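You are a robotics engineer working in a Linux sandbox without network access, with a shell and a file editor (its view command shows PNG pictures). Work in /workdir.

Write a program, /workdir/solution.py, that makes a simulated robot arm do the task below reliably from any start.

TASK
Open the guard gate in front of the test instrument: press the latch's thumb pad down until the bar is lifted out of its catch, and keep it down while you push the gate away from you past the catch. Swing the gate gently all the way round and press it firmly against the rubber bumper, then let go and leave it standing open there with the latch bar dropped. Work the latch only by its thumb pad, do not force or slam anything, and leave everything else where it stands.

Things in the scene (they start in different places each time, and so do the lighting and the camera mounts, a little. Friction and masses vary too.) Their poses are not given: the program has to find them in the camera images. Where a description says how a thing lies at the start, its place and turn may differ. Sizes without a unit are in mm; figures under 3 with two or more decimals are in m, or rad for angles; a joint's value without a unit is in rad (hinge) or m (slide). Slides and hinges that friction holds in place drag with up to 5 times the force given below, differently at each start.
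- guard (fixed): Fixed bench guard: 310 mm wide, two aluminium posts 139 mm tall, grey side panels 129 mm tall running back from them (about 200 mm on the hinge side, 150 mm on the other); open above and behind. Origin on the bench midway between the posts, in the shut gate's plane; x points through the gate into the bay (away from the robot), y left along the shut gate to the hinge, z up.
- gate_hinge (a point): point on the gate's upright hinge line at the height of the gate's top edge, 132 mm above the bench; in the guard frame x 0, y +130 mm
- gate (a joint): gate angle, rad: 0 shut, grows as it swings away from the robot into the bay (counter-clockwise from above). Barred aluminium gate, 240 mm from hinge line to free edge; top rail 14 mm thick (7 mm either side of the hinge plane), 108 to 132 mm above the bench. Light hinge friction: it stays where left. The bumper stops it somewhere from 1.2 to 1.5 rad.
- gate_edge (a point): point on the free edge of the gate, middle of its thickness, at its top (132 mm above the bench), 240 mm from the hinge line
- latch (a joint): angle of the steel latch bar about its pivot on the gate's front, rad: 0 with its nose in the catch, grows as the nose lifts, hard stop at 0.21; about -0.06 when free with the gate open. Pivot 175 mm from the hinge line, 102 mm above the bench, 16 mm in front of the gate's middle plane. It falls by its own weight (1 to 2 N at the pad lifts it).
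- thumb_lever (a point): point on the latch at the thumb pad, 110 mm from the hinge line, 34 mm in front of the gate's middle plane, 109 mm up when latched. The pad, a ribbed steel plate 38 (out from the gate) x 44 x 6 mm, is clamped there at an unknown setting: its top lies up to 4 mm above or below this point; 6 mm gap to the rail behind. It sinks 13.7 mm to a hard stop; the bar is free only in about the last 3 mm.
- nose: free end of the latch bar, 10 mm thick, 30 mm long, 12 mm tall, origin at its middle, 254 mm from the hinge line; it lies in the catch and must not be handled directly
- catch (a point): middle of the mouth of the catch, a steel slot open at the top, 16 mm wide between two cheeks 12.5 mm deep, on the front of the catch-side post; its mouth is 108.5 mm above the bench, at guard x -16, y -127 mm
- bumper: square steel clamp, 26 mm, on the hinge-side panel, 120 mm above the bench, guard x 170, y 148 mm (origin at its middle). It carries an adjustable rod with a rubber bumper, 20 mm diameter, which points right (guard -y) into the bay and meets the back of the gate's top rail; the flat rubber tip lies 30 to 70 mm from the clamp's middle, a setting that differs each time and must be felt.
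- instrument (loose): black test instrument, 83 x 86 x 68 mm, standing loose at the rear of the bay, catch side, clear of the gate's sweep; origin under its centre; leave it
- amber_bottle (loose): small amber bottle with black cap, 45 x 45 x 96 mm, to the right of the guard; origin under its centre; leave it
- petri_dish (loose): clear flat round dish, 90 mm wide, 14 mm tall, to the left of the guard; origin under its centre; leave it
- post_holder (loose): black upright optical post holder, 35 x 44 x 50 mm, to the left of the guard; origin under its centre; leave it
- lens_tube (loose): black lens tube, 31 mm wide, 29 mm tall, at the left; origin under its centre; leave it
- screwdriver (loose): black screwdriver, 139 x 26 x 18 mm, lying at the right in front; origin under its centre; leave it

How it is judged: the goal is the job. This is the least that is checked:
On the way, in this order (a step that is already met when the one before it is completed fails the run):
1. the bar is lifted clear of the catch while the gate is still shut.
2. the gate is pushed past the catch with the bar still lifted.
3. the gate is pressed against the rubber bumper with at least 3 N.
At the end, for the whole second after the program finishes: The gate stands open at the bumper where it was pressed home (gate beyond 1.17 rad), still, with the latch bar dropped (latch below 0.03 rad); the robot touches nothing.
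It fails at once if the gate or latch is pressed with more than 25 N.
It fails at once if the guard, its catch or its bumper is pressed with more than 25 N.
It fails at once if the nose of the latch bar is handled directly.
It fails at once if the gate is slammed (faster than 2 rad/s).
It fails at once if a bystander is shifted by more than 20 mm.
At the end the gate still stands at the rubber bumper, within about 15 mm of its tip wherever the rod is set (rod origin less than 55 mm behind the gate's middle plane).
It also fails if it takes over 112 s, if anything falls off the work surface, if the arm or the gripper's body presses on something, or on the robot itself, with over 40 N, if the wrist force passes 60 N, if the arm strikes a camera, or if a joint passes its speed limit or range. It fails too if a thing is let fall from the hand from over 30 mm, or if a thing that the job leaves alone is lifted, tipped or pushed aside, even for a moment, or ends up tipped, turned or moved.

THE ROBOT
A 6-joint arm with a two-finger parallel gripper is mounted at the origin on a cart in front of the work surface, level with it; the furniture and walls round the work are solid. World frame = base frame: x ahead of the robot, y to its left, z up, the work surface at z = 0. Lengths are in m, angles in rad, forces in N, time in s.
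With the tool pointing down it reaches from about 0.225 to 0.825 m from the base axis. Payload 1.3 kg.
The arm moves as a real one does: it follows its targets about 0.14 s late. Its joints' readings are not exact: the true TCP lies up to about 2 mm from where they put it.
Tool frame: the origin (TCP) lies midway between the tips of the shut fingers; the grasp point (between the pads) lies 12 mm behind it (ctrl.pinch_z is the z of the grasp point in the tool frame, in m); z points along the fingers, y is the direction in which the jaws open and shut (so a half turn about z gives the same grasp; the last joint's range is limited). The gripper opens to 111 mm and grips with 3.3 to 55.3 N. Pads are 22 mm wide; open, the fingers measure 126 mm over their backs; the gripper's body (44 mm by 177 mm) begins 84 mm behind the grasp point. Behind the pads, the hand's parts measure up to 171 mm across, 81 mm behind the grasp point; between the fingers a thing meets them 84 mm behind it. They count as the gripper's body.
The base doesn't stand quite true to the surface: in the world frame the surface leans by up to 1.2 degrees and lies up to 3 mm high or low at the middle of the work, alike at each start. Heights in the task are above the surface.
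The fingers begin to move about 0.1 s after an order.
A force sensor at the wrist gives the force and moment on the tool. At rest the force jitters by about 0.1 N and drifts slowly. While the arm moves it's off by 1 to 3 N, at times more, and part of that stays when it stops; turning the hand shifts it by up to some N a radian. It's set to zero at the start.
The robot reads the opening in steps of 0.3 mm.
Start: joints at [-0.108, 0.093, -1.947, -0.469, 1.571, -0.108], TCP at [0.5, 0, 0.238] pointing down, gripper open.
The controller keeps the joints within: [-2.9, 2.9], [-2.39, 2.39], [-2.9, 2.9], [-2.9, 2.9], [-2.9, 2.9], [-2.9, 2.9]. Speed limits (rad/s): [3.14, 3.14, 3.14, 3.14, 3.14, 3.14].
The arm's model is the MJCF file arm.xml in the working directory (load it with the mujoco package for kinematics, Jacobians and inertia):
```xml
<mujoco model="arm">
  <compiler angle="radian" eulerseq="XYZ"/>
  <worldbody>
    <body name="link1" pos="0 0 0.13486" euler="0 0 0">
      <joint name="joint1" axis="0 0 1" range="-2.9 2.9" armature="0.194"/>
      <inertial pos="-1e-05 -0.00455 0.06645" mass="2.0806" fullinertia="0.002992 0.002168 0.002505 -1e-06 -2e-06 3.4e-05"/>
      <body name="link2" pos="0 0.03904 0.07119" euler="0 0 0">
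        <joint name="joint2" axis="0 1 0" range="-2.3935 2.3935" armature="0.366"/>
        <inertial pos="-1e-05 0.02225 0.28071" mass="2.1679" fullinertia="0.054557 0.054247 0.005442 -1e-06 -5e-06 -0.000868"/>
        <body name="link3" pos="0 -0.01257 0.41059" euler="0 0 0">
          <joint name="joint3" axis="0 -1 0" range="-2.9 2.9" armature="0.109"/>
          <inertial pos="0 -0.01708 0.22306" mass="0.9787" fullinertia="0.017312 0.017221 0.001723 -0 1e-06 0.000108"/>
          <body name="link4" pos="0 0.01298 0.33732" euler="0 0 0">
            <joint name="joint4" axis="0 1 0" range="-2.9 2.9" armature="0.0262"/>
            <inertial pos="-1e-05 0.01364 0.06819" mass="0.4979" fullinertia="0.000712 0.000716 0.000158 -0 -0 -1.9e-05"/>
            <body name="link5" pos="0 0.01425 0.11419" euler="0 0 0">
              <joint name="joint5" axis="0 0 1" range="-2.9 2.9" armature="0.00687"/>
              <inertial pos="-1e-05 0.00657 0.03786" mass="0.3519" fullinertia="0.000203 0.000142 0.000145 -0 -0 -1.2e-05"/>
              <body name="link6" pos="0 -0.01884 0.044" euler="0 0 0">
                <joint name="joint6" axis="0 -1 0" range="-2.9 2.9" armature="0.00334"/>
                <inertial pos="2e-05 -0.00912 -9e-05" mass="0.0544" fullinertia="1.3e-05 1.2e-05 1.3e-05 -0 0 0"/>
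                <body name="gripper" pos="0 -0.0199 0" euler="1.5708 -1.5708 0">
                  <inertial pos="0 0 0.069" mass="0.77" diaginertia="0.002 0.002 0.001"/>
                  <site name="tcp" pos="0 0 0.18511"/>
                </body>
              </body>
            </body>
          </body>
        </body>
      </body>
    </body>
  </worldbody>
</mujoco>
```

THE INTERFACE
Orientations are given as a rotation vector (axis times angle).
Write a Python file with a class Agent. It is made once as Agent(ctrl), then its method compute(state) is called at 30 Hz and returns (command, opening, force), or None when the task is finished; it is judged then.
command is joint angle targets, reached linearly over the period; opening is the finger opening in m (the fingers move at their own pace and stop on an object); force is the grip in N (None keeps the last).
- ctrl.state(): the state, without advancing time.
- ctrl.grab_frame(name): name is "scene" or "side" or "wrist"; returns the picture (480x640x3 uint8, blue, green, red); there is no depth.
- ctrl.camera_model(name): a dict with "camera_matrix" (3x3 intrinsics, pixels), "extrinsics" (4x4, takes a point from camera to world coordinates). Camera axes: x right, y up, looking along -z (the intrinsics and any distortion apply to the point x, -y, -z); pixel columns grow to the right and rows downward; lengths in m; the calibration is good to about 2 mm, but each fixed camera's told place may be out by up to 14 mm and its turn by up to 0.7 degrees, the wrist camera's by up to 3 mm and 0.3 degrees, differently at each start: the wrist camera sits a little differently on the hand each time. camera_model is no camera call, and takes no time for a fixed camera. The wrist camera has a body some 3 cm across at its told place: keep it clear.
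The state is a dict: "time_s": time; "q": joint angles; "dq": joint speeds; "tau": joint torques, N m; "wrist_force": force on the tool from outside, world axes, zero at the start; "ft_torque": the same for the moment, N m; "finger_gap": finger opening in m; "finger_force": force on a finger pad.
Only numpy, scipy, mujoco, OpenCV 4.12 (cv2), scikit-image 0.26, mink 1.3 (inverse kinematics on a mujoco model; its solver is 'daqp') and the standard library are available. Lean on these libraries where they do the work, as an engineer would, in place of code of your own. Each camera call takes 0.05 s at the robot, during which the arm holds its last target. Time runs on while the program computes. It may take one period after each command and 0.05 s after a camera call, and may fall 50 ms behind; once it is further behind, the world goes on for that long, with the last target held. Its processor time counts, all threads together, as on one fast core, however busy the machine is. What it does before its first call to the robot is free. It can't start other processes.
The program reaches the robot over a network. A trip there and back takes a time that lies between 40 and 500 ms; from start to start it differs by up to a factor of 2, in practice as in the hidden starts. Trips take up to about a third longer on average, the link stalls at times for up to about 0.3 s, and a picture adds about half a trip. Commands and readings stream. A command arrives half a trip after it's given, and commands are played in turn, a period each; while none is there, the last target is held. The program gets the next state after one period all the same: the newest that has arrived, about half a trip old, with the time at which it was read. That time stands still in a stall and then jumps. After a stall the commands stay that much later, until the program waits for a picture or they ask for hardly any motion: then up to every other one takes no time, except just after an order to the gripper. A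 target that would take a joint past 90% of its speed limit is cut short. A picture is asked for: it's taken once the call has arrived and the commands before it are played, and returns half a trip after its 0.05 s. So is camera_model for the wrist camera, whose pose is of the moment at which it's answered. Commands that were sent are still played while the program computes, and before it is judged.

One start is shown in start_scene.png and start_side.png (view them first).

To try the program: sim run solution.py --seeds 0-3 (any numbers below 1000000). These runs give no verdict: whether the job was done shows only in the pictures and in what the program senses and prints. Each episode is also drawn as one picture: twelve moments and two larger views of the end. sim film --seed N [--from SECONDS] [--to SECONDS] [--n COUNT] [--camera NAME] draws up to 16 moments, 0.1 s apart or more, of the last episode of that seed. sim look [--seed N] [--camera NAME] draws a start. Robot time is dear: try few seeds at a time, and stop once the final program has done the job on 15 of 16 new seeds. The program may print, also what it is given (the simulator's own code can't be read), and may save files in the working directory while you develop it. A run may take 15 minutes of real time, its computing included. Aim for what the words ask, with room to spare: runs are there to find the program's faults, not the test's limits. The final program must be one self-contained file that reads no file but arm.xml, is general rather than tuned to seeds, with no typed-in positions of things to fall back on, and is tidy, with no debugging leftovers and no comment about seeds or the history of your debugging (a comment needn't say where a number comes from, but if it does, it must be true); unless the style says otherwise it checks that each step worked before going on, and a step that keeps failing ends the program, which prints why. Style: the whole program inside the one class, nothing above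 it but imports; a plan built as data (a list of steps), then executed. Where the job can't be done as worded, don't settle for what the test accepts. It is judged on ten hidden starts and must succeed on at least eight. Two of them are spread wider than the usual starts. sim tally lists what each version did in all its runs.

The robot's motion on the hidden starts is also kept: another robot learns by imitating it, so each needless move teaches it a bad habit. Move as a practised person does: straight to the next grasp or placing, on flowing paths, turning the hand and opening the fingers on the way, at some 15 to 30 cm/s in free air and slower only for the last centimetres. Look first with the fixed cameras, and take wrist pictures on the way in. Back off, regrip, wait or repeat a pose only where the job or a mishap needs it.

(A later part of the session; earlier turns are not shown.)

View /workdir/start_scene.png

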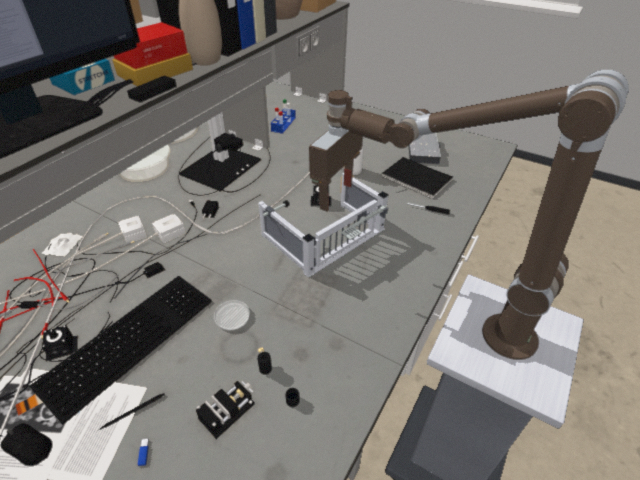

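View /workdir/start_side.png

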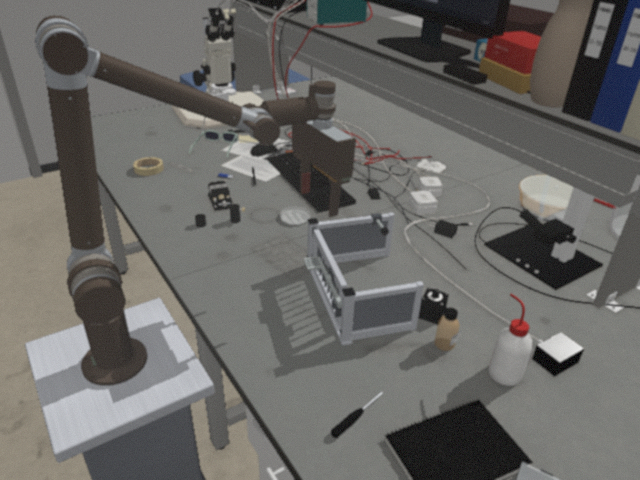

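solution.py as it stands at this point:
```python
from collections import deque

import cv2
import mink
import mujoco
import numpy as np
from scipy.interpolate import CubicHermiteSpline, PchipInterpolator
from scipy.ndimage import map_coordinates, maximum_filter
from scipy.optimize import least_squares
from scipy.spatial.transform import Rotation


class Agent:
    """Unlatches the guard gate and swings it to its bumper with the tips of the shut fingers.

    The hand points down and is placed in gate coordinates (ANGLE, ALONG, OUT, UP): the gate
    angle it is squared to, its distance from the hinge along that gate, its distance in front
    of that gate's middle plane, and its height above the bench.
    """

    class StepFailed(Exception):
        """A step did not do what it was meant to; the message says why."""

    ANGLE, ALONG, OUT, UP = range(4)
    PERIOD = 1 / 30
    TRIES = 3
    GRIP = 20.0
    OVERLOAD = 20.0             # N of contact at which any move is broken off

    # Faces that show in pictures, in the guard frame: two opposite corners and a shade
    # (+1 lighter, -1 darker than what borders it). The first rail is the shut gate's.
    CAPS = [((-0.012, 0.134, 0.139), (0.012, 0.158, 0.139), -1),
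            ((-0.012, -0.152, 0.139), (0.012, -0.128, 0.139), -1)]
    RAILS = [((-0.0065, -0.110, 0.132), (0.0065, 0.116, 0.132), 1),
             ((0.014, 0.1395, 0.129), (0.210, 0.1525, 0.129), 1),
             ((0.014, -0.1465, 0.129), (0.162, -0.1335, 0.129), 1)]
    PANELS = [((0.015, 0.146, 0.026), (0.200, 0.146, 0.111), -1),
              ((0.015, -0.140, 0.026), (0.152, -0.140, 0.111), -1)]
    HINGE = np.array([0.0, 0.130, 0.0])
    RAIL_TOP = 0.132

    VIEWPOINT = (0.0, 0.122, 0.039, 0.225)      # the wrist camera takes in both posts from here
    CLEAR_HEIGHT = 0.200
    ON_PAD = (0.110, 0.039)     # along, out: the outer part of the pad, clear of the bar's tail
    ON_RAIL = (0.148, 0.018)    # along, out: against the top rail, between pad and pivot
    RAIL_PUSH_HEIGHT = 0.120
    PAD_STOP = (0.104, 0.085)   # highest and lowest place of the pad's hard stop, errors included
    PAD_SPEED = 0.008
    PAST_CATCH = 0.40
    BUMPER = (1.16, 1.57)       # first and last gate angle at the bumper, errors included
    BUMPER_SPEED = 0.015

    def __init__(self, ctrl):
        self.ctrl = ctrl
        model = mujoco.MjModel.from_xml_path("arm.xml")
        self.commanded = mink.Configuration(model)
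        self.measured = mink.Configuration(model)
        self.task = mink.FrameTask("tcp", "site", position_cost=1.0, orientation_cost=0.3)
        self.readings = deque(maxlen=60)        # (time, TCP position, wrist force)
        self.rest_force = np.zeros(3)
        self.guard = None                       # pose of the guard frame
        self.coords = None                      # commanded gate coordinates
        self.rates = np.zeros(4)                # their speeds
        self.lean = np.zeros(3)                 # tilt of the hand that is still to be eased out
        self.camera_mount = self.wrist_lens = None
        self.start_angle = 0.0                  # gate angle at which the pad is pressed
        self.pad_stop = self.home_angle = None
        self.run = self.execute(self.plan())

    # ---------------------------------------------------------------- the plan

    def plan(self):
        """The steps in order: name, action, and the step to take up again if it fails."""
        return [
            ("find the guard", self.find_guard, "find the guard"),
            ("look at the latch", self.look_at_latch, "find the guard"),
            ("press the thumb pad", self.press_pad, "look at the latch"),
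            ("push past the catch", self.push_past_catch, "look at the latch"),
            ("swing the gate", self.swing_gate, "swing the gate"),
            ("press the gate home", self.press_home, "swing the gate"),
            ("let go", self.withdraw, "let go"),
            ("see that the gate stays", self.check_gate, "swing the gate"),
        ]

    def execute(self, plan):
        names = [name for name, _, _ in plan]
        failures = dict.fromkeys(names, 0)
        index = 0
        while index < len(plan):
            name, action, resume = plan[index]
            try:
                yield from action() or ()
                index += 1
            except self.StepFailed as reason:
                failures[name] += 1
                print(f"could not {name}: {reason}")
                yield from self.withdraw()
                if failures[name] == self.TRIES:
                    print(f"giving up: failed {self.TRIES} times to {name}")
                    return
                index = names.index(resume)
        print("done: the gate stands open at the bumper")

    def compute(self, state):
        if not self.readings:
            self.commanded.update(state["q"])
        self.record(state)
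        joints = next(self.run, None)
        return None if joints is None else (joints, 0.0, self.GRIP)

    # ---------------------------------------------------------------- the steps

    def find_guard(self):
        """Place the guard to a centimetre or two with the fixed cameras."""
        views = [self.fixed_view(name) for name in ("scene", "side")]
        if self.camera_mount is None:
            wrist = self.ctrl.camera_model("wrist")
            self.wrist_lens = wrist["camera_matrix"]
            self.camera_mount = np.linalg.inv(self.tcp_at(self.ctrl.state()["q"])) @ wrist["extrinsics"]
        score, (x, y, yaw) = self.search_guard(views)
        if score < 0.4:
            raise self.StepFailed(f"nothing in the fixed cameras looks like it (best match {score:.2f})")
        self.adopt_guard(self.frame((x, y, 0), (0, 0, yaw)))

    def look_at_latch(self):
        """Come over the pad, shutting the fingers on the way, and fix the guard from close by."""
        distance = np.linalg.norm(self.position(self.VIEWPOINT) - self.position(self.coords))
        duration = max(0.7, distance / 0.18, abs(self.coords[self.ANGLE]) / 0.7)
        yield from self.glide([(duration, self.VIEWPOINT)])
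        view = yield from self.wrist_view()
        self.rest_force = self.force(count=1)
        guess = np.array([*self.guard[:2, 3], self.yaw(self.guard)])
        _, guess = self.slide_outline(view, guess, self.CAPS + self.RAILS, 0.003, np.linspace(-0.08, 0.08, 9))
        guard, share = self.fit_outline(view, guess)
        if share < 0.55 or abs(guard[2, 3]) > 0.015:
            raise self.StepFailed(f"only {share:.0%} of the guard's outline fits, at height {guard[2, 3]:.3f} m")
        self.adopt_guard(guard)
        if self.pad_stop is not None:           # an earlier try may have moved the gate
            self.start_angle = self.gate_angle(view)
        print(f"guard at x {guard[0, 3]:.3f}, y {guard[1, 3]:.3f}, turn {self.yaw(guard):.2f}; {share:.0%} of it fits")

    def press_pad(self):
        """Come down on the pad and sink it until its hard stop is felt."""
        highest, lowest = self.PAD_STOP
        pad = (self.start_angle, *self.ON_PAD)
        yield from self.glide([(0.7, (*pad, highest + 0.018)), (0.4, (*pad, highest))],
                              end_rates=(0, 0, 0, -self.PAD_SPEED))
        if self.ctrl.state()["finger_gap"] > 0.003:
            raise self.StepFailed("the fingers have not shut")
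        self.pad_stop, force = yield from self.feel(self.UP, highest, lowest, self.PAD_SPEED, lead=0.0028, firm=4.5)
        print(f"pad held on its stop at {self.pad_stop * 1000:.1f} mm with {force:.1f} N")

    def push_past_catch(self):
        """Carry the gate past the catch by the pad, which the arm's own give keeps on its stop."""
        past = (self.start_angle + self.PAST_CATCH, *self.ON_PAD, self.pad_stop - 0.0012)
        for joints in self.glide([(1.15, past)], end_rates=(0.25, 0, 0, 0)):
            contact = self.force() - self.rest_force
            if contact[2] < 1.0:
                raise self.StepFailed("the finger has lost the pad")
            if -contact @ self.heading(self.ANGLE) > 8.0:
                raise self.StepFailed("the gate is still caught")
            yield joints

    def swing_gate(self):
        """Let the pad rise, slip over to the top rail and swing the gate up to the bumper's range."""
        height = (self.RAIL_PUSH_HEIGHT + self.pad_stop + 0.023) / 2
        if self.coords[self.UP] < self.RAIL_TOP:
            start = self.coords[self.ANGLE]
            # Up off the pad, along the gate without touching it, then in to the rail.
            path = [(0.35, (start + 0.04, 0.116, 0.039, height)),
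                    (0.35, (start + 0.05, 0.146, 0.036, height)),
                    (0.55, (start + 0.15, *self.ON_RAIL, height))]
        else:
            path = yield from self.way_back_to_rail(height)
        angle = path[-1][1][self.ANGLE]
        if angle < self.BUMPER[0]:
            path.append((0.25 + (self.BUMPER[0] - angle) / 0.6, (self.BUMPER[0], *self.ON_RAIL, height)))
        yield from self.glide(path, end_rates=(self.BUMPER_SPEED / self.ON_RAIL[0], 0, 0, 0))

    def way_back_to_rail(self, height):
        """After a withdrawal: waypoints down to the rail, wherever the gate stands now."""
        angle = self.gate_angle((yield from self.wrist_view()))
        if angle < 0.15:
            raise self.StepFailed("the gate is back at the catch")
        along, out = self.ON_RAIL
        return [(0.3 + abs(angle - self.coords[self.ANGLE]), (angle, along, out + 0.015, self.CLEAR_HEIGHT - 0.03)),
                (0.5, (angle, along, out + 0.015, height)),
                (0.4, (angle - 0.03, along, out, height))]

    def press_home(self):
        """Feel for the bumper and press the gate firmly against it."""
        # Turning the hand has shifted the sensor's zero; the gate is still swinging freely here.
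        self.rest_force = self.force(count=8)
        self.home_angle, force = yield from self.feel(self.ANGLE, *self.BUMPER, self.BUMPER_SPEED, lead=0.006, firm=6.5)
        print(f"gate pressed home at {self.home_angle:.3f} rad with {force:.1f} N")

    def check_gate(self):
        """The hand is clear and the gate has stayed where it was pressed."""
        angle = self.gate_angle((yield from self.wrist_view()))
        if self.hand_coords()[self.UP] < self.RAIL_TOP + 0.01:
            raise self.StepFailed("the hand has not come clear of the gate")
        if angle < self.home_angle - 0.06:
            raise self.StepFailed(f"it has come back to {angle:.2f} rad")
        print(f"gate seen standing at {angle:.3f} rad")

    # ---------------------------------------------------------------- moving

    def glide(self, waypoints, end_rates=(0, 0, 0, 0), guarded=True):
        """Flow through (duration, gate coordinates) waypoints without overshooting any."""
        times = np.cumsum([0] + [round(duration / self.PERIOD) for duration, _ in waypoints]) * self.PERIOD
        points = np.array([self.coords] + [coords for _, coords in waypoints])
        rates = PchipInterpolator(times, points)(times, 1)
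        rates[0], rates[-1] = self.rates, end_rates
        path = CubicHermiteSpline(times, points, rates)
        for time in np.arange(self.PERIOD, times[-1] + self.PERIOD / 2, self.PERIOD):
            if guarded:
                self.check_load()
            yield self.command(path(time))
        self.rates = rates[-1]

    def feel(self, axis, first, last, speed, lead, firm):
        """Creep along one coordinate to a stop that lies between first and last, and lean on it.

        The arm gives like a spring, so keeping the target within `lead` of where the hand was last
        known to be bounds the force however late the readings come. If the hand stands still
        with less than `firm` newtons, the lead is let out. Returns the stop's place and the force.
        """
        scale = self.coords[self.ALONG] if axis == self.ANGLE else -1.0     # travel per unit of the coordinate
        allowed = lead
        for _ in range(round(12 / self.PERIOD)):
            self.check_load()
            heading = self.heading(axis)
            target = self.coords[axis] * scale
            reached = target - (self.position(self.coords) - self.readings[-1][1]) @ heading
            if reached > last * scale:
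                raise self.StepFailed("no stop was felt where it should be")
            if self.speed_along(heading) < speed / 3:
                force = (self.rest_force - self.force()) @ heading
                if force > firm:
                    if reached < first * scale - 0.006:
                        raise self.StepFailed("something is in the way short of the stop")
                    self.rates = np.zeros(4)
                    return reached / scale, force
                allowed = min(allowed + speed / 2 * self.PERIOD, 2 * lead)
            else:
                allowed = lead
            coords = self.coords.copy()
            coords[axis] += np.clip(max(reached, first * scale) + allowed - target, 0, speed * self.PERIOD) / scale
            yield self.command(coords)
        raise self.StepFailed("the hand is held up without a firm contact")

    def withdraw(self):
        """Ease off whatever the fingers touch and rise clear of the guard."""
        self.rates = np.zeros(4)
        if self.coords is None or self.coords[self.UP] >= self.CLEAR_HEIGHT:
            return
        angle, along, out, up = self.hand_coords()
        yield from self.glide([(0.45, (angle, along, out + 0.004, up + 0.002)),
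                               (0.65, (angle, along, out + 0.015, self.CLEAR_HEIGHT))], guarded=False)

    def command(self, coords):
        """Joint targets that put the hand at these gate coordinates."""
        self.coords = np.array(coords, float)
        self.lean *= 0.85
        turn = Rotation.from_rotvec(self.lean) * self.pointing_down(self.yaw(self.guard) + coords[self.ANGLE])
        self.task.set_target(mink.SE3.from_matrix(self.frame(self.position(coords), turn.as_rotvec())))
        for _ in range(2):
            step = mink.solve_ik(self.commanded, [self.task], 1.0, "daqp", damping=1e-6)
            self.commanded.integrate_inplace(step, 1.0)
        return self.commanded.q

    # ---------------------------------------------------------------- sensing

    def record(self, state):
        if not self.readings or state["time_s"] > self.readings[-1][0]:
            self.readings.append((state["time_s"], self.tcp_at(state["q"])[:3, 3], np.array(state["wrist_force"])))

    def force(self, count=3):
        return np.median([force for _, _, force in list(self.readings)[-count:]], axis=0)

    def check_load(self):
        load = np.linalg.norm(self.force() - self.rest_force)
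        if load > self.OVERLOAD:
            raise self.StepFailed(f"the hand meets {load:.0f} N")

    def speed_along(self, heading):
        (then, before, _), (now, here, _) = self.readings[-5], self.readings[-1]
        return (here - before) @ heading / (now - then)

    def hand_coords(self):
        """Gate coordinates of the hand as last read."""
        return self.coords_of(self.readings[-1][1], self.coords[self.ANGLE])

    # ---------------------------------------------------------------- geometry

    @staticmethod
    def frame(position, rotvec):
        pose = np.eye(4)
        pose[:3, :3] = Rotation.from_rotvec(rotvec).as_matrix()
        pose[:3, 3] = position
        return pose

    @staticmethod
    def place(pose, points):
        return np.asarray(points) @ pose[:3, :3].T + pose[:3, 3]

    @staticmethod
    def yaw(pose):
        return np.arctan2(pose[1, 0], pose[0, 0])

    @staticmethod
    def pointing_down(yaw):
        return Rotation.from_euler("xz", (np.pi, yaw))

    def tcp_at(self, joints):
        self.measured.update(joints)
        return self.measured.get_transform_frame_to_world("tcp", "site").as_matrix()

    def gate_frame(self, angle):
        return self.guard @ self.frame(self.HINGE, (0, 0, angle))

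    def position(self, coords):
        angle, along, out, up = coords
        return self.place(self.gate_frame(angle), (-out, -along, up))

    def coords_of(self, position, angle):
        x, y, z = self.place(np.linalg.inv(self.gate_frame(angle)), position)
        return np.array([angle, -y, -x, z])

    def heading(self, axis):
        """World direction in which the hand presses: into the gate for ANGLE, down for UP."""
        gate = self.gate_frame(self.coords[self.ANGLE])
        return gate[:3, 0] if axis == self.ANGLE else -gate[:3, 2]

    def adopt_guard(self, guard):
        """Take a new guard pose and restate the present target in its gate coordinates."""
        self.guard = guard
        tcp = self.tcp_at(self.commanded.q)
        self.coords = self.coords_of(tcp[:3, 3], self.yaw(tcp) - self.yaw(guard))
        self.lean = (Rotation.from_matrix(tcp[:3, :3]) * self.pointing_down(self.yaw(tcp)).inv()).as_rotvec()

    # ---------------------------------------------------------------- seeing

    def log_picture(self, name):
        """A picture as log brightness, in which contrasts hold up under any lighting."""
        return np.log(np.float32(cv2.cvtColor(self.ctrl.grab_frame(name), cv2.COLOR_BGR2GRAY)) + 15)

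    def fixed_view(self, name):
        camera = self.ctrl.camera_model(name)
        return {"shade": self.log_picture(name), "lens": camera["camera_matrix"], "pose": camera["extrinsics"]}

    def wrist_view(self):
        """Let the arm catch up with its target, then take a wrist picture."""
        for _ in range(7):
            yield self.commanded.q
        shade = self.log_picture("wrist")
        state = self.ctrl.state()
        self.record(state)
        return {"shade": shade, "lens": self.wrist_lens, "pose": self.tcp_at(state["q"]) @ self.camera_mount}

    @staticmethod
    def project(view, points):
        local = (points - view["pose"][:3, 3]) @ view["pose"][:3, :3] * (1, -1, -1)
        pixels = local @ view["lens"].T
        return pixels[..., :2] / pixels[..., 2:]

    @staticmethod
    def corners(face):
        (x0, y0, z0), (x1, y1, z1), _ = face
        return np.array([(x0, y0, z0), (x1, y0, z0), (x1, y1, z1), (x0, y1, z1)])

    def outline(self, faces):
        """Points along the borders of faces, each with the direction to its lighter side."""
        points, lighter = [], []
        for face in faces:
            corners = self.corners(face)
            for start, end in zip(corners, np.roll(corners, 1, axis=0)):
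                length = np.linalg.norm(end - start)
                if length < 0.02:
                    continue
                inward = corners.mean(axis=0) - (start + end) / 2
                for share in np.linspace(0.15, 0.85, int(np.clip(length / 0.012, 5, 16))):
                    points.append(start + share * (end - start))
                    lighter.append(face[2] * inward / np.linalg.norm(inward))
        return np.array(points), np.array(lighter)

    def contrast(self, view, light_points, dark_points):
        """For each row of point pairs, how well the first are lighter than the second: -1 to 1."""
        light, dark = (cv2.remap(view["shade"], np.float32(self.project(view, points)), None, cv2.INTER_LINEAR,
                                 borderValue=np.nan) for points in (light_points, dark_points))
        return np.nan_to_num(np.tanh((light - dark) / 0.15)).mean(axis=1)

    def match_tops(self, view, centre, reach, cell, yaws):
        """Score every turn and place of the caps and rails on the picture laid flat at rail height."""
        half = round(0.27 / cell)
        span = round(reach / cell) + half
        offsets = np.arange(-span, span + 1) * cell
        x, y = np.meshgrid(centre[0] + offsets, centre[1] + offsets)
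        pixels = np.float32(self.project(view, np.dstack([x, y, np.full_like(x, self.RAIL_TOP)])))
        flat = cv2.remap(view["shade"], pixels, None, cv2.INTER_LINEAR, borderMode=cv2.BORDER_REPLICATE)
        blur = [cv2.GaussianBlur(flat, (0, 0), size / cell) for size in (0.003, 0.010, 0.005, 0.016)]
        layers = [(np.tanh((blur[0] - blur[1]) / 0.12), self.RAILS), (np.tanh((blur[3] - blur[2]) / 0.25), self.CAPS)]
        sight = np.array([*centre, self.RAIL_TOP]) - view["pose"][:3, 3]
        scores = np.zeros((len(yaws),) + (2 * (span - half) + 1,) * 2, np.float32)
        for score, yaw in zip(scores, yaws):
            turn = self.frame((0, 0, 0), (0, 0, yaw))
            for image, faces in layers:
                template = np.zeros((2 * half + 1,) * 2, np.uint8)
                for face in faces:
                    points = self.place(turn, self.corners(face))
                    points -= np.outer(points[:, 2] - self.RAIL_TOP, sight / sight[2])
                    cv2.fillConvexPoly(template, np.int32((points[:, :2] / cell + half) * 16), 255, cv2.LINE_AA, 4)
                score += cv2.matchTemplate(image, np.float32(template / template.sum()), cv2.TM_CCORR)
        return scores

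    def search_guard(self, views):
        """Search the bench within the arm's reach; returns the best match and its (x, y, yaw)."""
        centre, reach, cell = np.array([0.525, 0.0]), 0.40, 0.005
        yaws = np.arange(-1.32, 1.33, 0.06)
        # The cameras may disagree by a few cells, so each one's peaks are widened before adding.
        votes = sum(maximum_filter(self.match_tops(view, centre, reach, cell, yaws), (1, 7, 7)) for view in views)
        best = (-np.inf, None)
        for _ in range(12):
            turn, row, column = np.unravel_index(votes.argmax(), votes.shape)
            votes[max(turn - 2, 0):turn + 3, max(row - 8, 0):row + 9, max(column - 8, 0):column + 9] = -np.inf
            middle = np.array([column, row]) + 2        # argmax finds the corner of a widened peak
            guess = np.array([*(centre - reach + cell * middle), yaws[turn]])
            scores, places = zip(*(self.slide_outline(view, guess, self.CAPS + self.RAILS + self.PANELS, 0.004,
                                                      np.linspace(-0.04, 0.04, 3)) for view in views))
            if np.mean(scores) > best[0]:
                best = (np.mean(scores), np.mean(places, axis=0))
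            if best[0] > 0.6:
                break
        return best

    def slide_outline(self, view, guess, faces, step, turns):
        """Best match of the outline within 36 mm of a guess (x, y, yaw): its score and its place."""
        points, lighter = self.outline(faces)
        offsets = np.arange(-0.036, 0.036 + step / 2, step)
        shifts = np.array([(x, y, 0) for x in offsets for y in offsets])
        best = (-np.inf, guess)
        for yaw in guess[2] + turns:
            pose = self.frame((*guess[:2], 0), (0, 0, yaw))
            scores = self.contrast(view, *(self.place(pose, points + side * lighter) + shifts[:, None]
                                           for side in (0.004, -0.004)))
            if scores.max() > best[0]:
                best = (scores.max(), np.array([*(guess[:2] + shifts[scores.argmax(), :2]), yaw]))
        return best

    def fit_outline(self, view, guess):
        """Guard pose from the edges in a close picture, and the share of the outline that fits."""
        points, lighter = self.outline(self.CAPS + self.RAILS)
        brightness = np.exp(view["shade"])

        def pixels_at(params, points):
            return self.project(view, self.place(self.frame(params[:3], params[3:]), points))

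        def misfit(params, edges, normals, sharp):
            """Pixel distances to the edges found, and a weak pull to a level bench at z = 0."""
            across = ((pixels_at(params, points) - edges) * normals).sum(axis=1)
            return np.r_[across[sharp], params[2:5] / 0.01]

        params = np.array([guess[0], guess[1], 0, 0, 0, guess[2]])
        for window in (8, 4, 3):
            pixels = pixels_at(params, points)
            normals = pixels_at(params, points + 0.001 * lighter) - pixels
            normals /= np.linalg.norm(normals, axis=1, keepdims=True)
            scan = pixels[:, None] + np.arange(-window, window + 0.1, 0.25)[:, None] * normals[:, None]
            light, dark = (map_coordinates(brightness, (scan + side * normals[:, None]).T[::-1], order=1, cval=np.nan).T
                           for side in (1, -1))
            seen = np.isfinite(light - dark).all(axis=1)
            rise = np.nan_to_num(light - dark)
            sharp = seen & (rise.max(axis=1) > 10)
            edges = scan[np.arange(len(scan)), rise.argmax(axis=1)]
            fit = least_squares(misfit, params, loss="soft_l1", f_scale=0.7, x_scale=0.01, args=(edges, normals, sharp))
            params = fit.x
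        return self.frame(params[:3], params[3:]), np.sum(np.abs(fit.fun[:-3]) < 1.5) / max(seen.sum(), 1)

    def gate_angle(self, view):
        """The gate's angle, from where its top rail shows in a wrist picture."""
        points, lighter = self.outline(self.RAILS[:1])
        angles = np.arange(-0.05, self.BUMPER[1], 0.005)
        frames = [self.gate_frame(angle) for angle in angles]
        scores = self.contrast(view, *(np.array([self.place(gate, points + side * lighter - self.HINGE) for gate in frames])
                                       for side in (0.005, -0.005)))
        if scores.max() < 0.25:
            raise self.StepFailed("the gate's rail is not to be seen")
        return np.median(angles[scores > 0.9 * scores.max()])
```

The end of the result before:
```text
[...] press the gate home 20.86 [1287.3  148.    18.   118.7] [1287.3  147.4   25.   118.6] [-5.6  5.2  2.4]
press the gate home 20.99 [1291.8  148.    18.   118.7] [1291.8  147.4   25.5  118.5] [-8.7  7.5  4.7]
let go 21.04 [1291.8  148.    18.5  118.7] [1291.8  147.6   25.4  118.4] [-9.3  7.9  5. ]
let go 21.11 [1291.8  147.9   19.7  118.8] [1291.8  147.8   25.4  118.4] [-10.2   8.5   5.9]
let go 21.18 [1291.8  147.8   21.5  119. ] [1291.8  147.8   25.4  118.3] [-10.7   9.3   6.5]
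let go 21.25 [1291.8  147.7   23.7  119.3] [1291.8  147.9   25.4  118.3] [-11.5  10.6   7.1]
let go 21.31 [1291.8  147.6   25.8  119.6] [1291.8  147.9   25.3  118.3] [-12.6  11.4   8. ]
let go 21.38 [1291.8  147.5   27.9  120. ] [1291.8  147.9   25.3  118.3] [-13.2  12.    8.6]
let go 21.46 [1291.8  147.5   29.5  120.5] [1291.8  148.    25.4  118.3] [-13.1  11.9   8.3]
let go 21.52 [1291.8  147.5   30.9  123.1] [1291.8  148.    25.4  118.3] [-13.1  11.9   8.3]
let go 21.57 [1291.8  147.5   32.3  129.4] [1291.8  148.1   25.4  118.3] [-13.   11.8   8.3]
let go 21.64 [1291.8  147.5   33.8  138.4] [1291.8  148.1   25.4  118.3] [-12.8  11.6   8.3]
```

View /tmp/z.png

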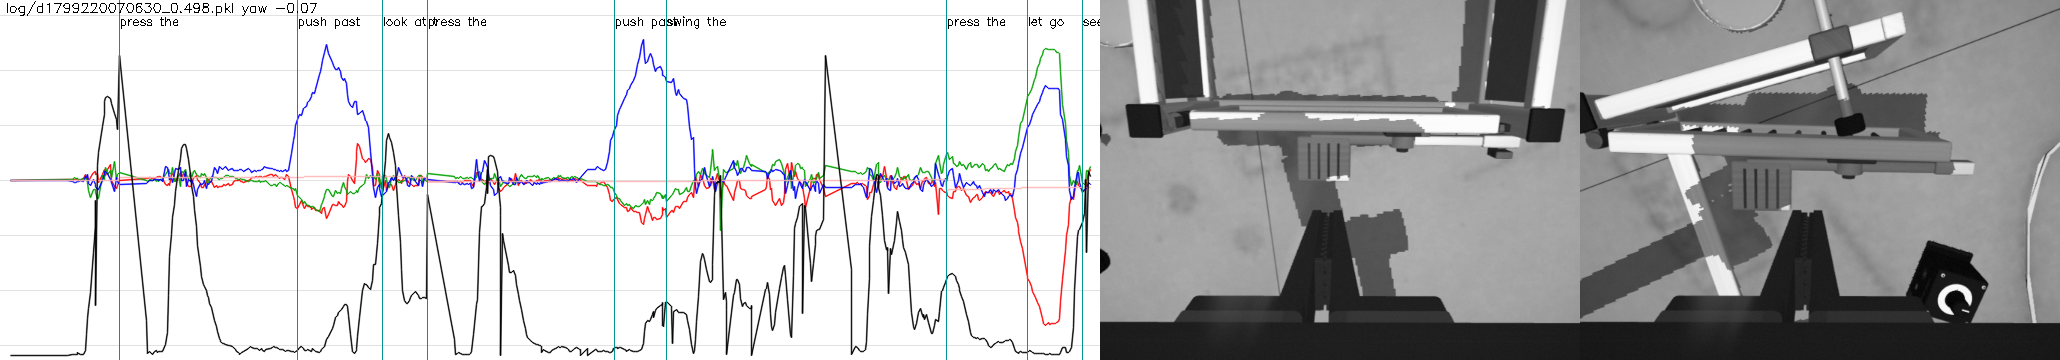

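```bash
cd /workdir; python - <<'E'
s=open('solution.py').read()
def R(a,b):
    global s
    assert s.count(a)==1,a
    s=s.replace(a,b)
R('''        known to be bounds the force however late the readings come. If the hand stands still
        with less than `firm` newtons, the lead is let out. Returns the stop's place and the force.
''','''        known to be bounds the force however late the readings come. If the force settles below
        `firm` newtons, the lead is slowly let out. Returns the stop's place and the force.
''')
R("        allowed = lead\n        for","        standing = 0.0\n        for")
R('''                allowed = min(allowed + speed / 2 * self.PERIOD, 2 * lead)
            else:
                allowed = lead
''','''                standing += self.PERIOD
            else:
                standing = 0.0
            allowed = lead + np.clip((standing - self.SETTLE) * speed / 3, 0, lead)
''')
R('''    TRIES = 3
''','''    SETTLE = 0.3                # s for a contact force to build up
    TRIES = 3
''')
R('''        _, guess = self.slide_outline(view, guess, self.CAPS + self.RAILS, 0.003, np.linspace(-0.08, 0.08, 9))
        guard, share = self.fit_outline(view, guess)
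''','''        gate_moved = self.pad_stop is not None      # by an earlier try
        faces = self.CAPS + (self.RAILS[1:] if gate_moved else self.RAILS)
        _, guess = self.slide_outline(view, guess, faces, 0.003, np.linspace(-0.08, 0.08, 9))
        guard, share = self.fit_outline(view, guess, faces)
''')
R('''        if self.pad_stop is not None:           # an earlier try may have moved the gate
''','''        if gate_moved:
''')
R("def fit_outline(self, view, guess):","def fit_outline(self, view, guess, faces):")
R("self.outline(self.CAPS + self.RAILS)\n        brightness","self.outline(faces)\n        brightness")
open('solution.py','w').write(s)
E
sim run solution.py --seeds 100-107
```

```text
seed 100: ran (14.33 s, 0.38 s of it while the program computed)
  peaks (forces smoothed over 0.04 s; joint_speed as a share of its limit): {'wrist_N': 15.51, 'joint_speed': 0.23}
  printed:
    guard at x 0.470, y -0.065, turn -0.09; 100% of it fits
    pad held on its stop at 101.4 mm with 4.5 N
    gate pressed home at 1.285 rad with 6.5 N
    gate seen standing at 1.295 rad
    done: the gate stands open at the bumper
seed 101: ran (16.22 s, 0.37 s of it while the program computed)
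  peaks (forces smoothed over 0.04 s; joint_speed as a share of its limit): {'wrist_N': 13.09, 'joint_speed': 0.22}
  printed:
    guard at x 0.517, y 0.002, turn 0.10; 99% of it fits
    pad held on its stop at 94.7 mm with 5.1 N
    gate pressed home at 1.210 rad with 6.6 N
    gate seen standing at 1.222 rad
    done: the gate stands open at the bumper
seed 102: ran (16.82 s, 0.37 s of it while the program computed)
  peaks (forces smoothed over 0.04 s; joint_speed as a share of its limit): {'wrist_N': 11.05, 'joint_speed': 0.25}
  printed:
    guard at x 0.514, y 0.088, turn 0.57; 100% of it fits
    pad held on its stop at 101.7 mm with 4.8 N
    gate pressed home at 1.321 rad with 6.5 N
    gate seen standing at 1.347 rad
    done: the gate stands open at the bumper
seed 103: ran (17.18 s, 0.37 s of it while the program computed)
  peaks (forces smoothed over 0.04 s; joint_speed as a share of its limit): {'wrist_N': 14.81, 'joint_speed': 0.23}
  printed:
    guard at x 0.500, y -0.016, turn -0.14; 97% of it fits
    pad held on its stop at 100.8 mm with 5.0 N
    gate pressed home at 1.410 rad with 6.6 N
    gate seen standing at 1.425 rad
    done: the gate stands open at the bumper
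seed 104: ran (14.23 s, 0.34 s of it while the program computed)
  peaks (forces smoothed over 0.04 s; joint_speed as a share of its limit): {'wrist_N': 14.08, 'joint_speed': 0.23}
  printed:
    guard at x 0.489, y -0.028, turn 0.15; 92% of it fits
    pad held on its stop at 95.5 mm with 4.5 N
    gate pressed home at 1.252 rad with 6.5 N
    gate seen standing at 1.270 rad
    done: the gate stands open at the bumper
seed 105: ran (17.67 s, 0.33 s of it while the program computed)
  peaks (forces smoothed over 0.04 s; joint_speed as a share of its limit): {'wrist_N': 13.27, 'joint_speed': 0.25}
  printed:
    guard at x 0.457, y 0.136, turn 0.38; 97% of it fits
    pad held on its stop at 97.5 mm with 4.9 N
    gate pressed home at 1.399 rad with 6.5 N
    gate seen standing at 1.412 rad
    done: the gate stands open at the bumper
seed 106: ran (16.23 s, 0.37 s of it while the program computed)
  peaks (forces smoothed over 0.04 s; joint_speed as a share of its limit): {'wrist_N': 11.96, 'joint_speed': 0.23}
  printed:
    guard at x 0.512, y 0.014, turn -0.09; 100% of it fits
    pad held on its stop at 99.9 mm with 5.0 N
    gate pressed home at 1.398 rad with 6.5 N
    gate seen standing at 1.402 rad
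    done: the gate stands open at the bumper
seed 107: ran (15.37 s, 0.34 s of it while the program computed)
  peaks (forces smoothed over 0.04 s; joint_speed as a share of its limit): {'wrist_N': 12.76, 'joint_speed': 0.24}
  printed:
    guard at x 0.484, y 0.011, turn -0.11; 99% of it fits
    pad held on its stop at 98.2 mm with 4.7 N
    gate pressed home at 1.405 rad with 6.6 N
    gate seen standing at 1.435 rad
    done: the gate stands open at the bumper
seed 100 drawn, picture: /workdir/pics/film_35_100.png
seed 101 drawn, picture: /workdir/pics/film_35_101.png
seed 102 drawn, picture: /workdir/pics/film_35_102.png
seed 103 drawn, picture: /workdir/pics/film_35_103.png
seed 104 drawn, picture: /workdir/pics/film_35_104.png
seed 105 drawn, picture: /workdir/pics/film_35_105.png
seed 106 drawn, picture: /workdir/pics/film_35_106.png
seed 107 drawn, picture: /workdir/pics/film_35_107.png
8 run
```

```bash
cd /workdir; sim run solution.py --seeds 108-115 | grep -v drawn; python - <<'E'
import cv2,glob,numpy as np
ims=[]
for s in range(100,116):
    im=cv2.imread(glob.glob('pics/film_*_%d.png'%s)[0]);ims.append(cv2.resize(im[675:,:600],(480,360)))
cv2.imwrite('/tmp/z.png',np.vstack([np.hstack(ims[i:i+4]) for i in range(0,16,4)]))
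ims=[]
for s in range(100,116):
    im=cv2.imread(glob.glob('pics/film_*_%d.png'%s)[0]);ims.append(cv2.resize(im[675+90:675+390,130:530],(480,360)) if 0 else cv2.resize(im[765:1065,730:1130],(480,360)))
cv2.imwrite('/tmp/z2.png',np.vstack([np.hstack(ims[i:i+4]) for i in range(0,16,4)]))
E
```

View /tmp/z.png

View /tmp/z2.png

```text
seed 108: ran (16.56 s, 0.39 s of it while the program computed)
  peaks (forces smoothed over 0.04 s; joint_speed as a share of its limit): {'wrist_N': 11.94, 'joint_speed': 0.26}
  printed:
    guard at x 0.458, y -0.028, turn 0.30; 100% of it fits
    pad held on its stop at 96.9 mm with 4.6 N
    gate pressed home at 1.411 rad with 6.6 N
    gate seen standing at 1.420 rad
    done: the gate stands open at the bumper
seed 109: ran (17.25 s, 0.37 s of it while the program computed)
  peaks (forces smoothed over 0.04 s; joint_speed as a share of its limit): {'wrist_N': 11.79, 'joint_speed': 0.26}
  printed:
    guard at x 0.452, y 0.093, turn 0.36; 95% of it fits
    pad held on its stop at 99.4 mm with 4.8 N
    gate pressed home at 1.425 rad with 6.7 N
    gate seen standing at 1.405 rad
    done: the gate stands open at the bumper
seed 110: ran (13.57 s, 0.38 s of it while the program computed)
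  peaks (forces smoothed over 0.04 s; joint_speed as a share of its limit): {'wrist_N': 12.81, 'joint_speed': 0.24}
  printed:
    guard at x 0.476, y 0.019, turn -0.09; 90% of it fits
    pad held on its stop at 93.9 mm with 4.5 N
    gate pressed home at 1.218 rad with 6.8 N
    gate seen standing at 1.217 rad
    done: the gate stands open at the bumper
seed 111: ran (16.57 s, 0.39 s of it while the program computed)
  peaks (forces smoothed over 0.04 s; joint_speed as a share of its limit): {'wrist_N': 16.82, 'joint_speed': 0.22}
  printed:
    guard at x 0.483, y -0.049, turn -0.21; 96% of it fits
    pad held on its stop at 99.2 mm with 5.2 N
    gate pressed home at 1.404 rad with 6.7 N
    gate seen standing at 1.427 rad
    done: the gate stands open at the bumper
seed 112: ran (17.64 s, 0.33 s of it while the program computed)
  peaks (forces smoothed over 0.04 s; joint_speed as a share of its limit): {'wrist_N': 12.65, 'joint_speed': 0.26}
  printed:
    guard at x 0.453, y 0.107, turn 0.45; 100% of it fits
    pad held on its stop at 95.2 mm with 4.7 N
    gate pressed home at 1.349 rad with 6.5 N
    gate seen standing at 1.350 rad
    done: the gate stands open at the bumper
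seed 113: ran (13.0 s, 0.35 s of it while the program computed)
  peaks (forces smoothed over 0.04 s; joint_speed as a share of its limit): {'wrist_N': 11.84, 'joint_speed': 0.22}
  printed:
    guard at x 0.495, y -0.069, turn -0.17; 98% of it fits
    pad held on its stop at 97.1 mm with 4.7 N
    gate pressed home at 1.193 rad with 6.7 N
    gate seen standing at 1.230 rad
    done: the gate stands open at the bumper
seed 114: ran (14.57 s, 0.35 s of it while the program computed)
  peaks (forces smoothed over 0.04 s; joint_speed as a share of its limit): {'wrist_N': 14.43, 'joint_speed': 0.24}
  printed:
    guard at x 0.482, y -0.102, turn -0.01; 100% of it fits
    pad held on its stop at 99.8 mm with 4.6 N
    gate pressed home at 1.265 rad with 6.6 N
    gate seen standing at 1.285 rad
    done: the gate stands open at the bumper
seed 115: ran (17.03 s, 0.36 s of it while the program computed)
  peaks (forces smoothed over 0.04 s; joint_speed as a share of its limit): {'wrist_N': 12.56, 'joint_speed': 0.28}
  printed:
    guard at x 0.478, y 0.104, turn 0.01; 99% of it fits
    pad held on its stop at 94.8 mm with 4.8 N
    gate pressed home at 1.375 rad with 6.6 N
    gate seen standing at 1.410 rad
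    done: the gate stands open at the bumper
8 run
```

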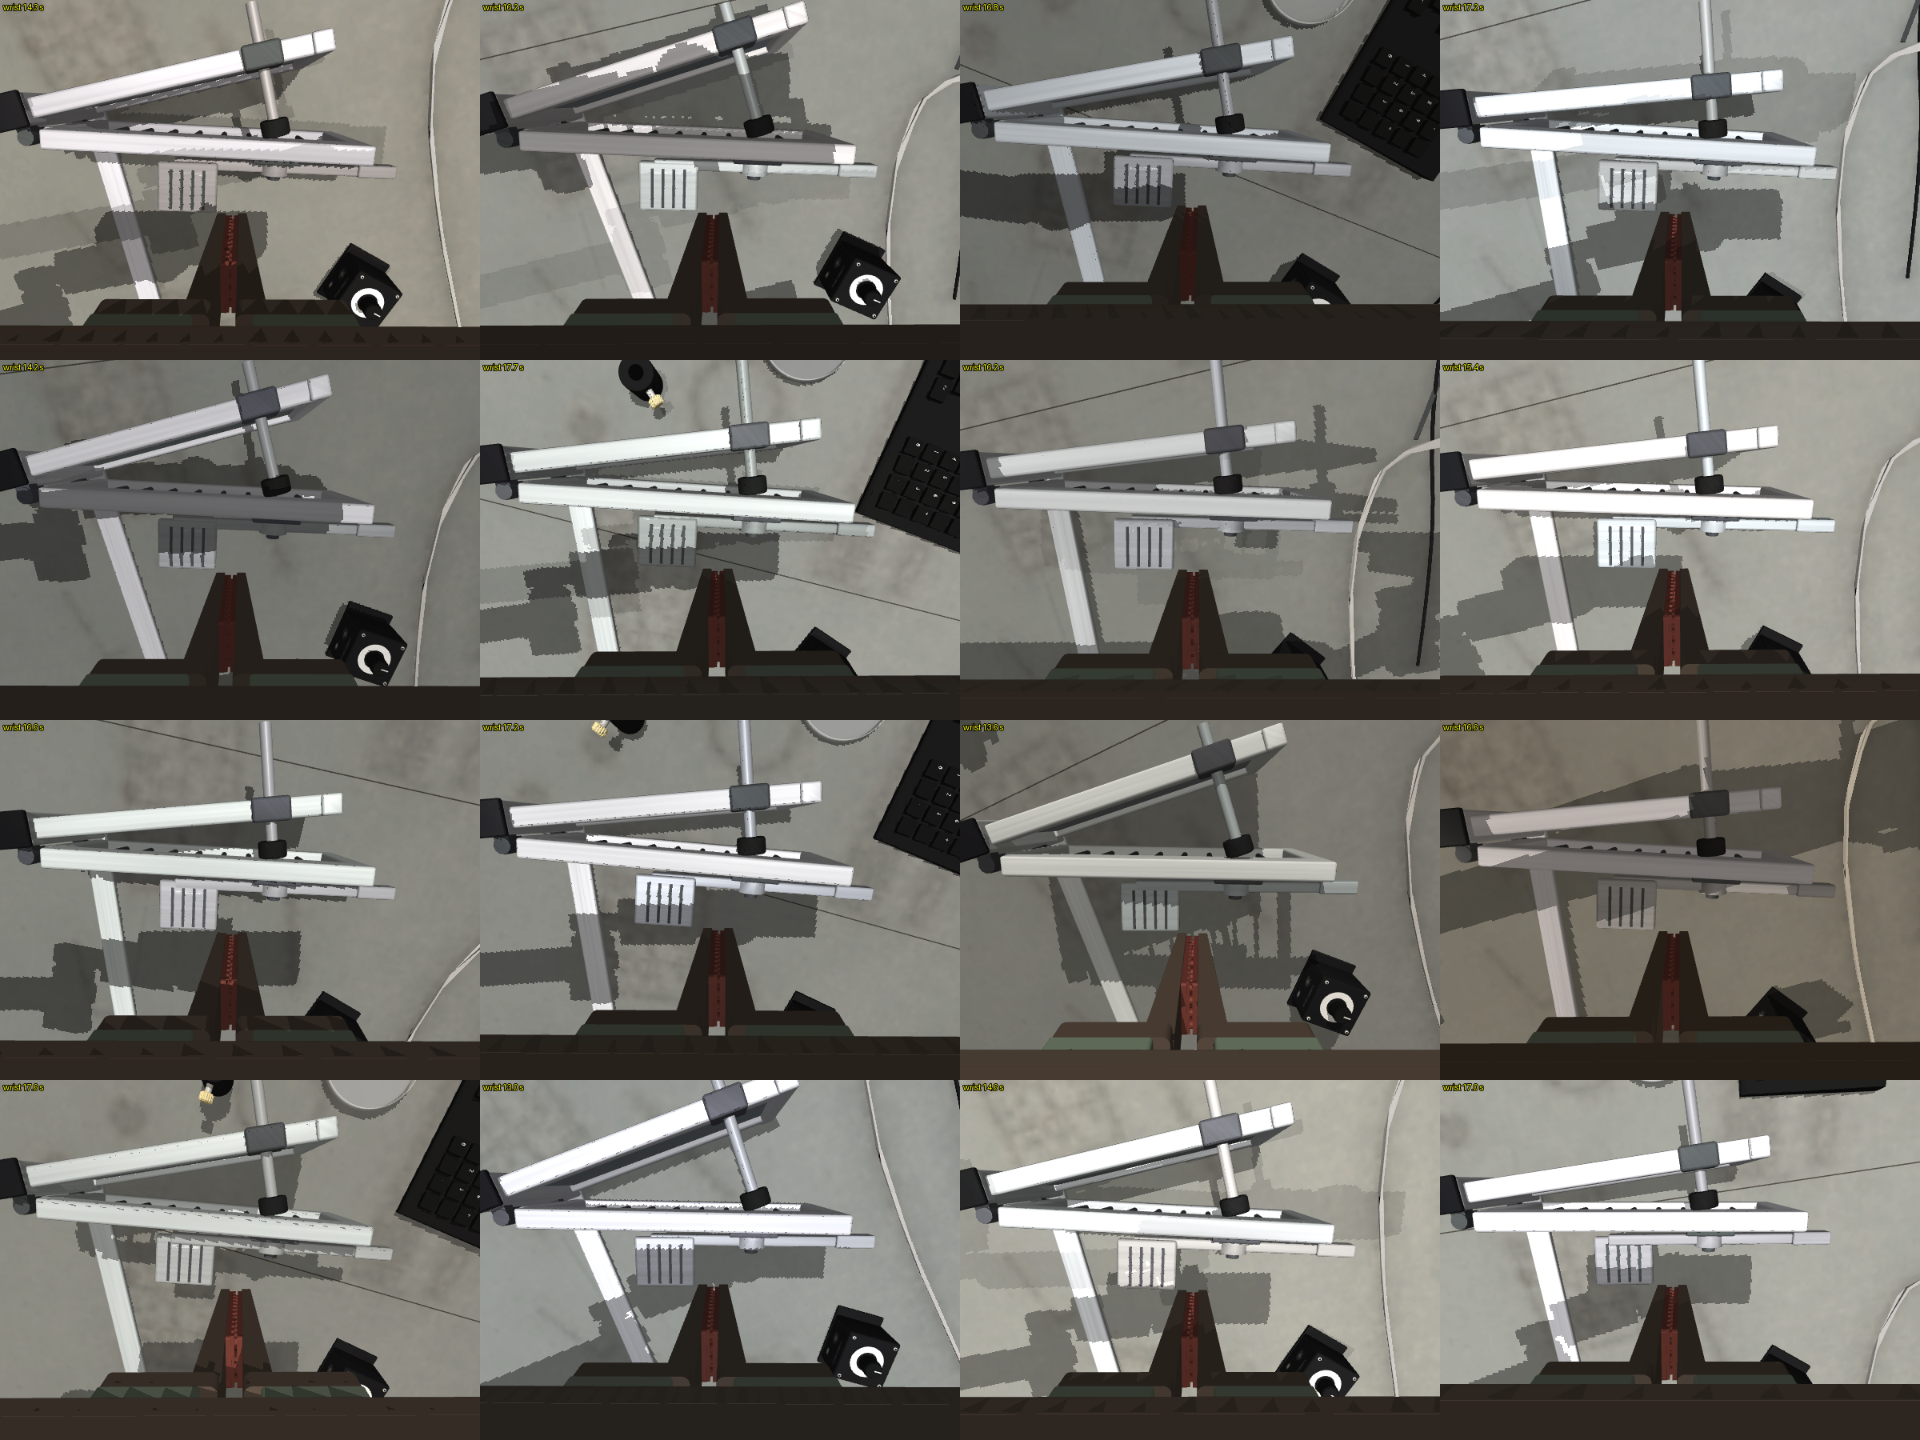

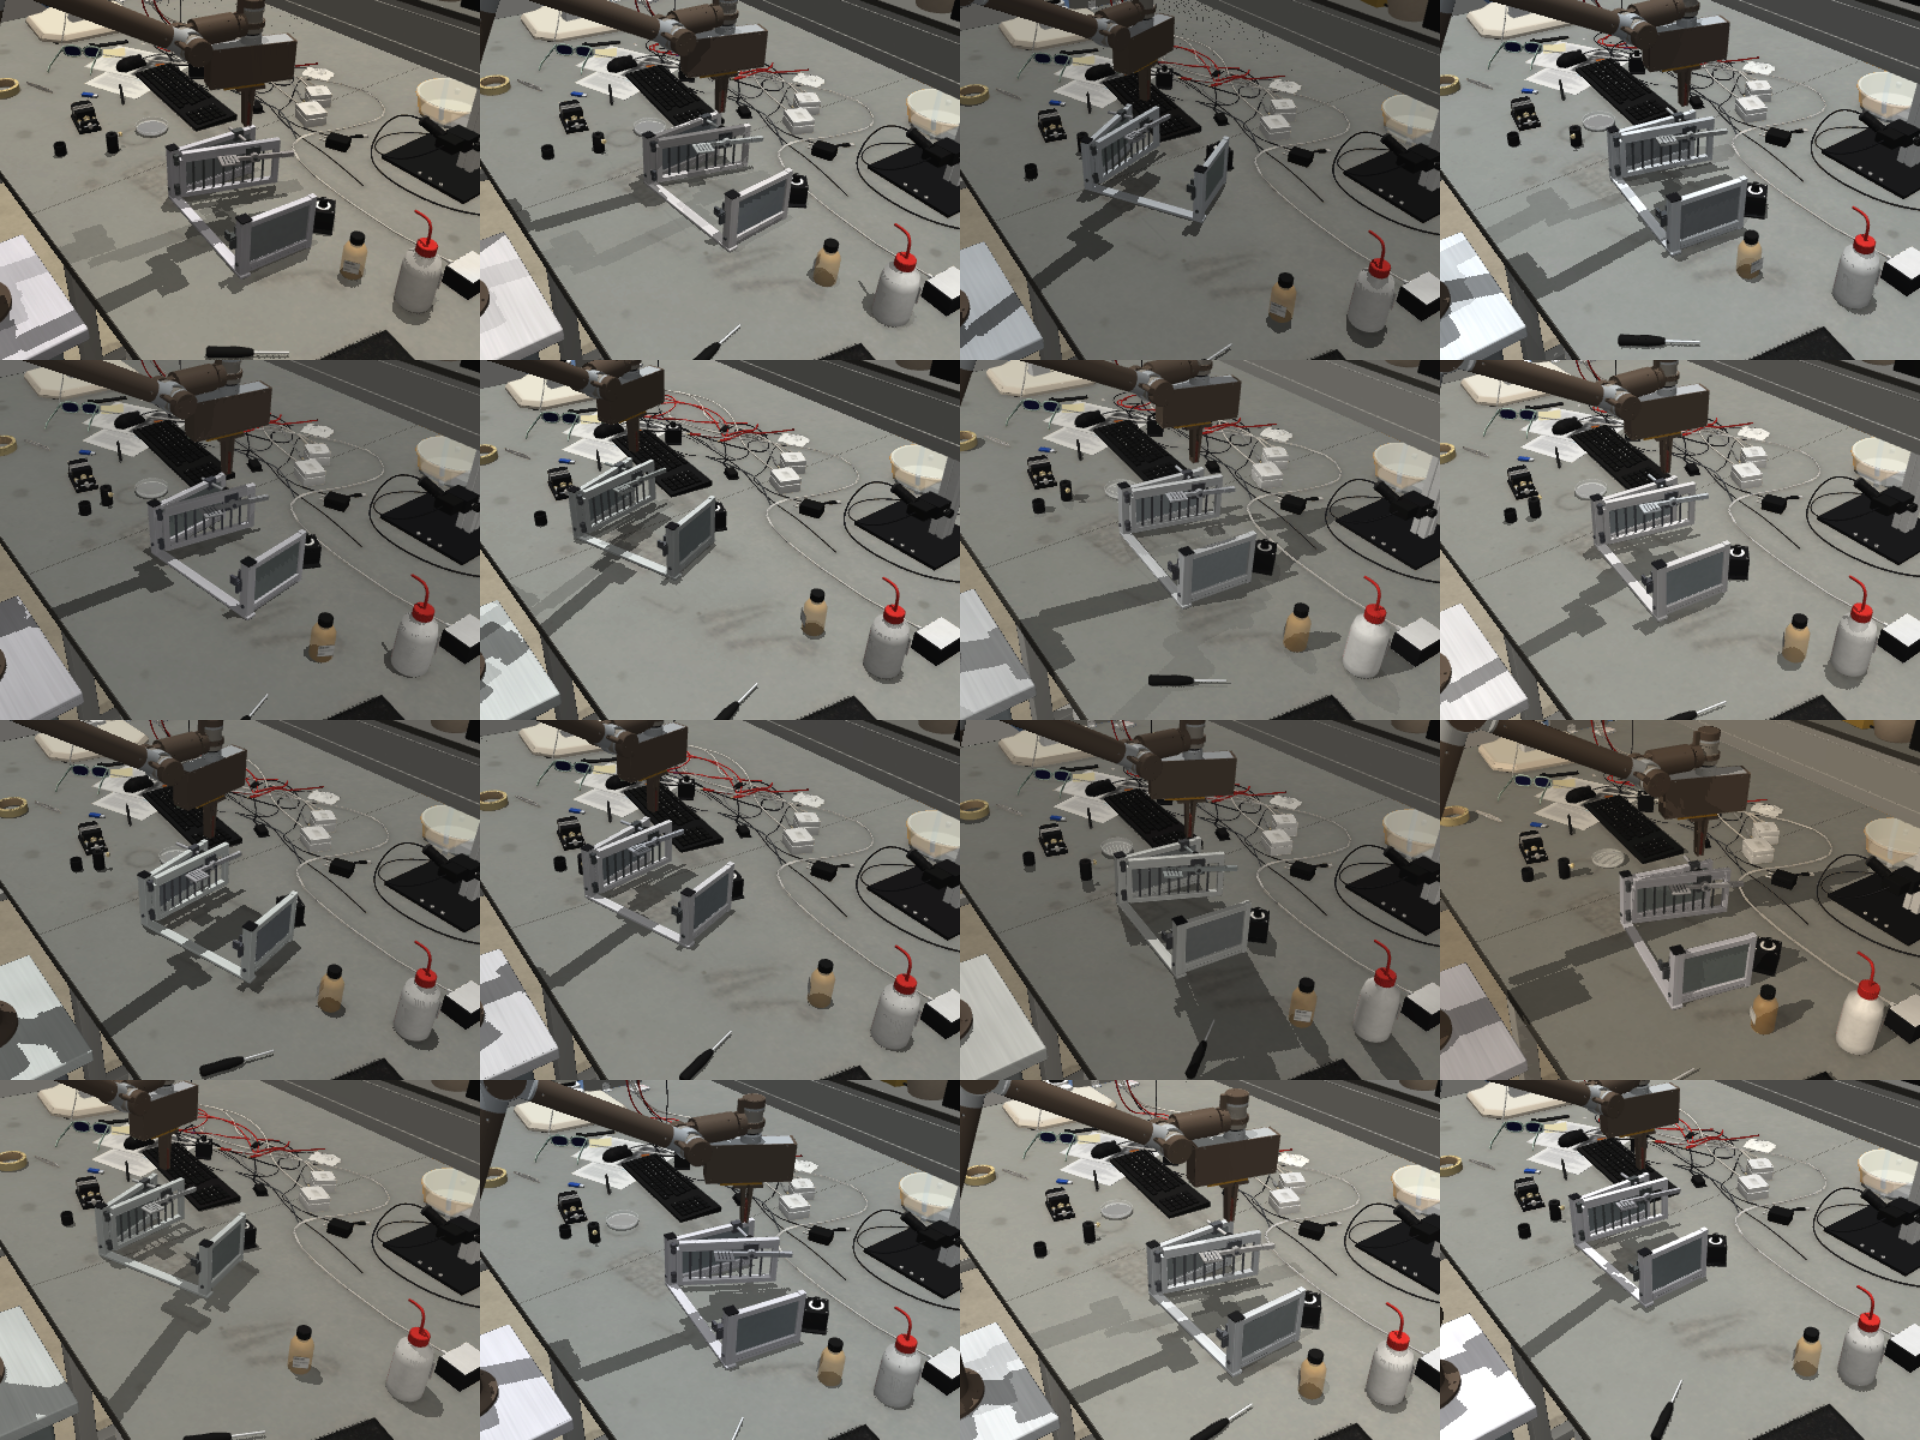

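```bash
cd /workdir; sim tally | tail -30; mkdir -p /tmp/dev; mv cap.py per.py t1.py t2.py t3.py exp.py dev.py tail.py fault.py pl.py data log /tmp/dev; rm -rf __pycache__; ls; grep -n -i -E "seed|debug|pickle|open\(" solution.py; wc -l solution.py
```

```text
version 1, cap.py: 12 runs, on seeds 0-11; peak wrist force 0 N, highest fall 0 mm, largest shift of a thing to be left alone 0 mm
version 2, exp.py: 1 runs, on seeds 6; peak wrist force 12 N, highest fall 0 mm, largest shift of a thing to be left alone 0 mm
version 3, dev.py: 4 runs, on seeds 1-4; peak wrist force 17 N, highest fall 0 mm, largest shift of a thing to be left alone 0 mm
version 4, dev.py: 4 runs, on seeds 12-15; peak wrist force 14 N, highest fall 0 mm, largest shift of a thing to be left alone 0 mm
version 5, dev.py: 4 runs, on seeds 12,16-18; peak wrist force 16 N, highest fall 0 mm, largest shift of a thing to be left alone 0 mm
version 6, fault.py: 1 runs, on seeds 19; peak wrist force 19 N, highest fall 0 mm, largest shift of a thing to be left alone 0 mm
version 7, dev.py: 1 runs, on seeds 19; peak wrist force 19 N, highest fall 0 mm, largest shift of a thing to be left alone 0 mm
version 8, solution.py as it stands: 16 runs, on seeds 100-115; peak wrist force 17 N, highest fall 0 mm, largest shift of a thing to be left alone 0 mm
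arm.xml
pics
solution.py
start_scene.png
start_side.png
492 solution.py
```

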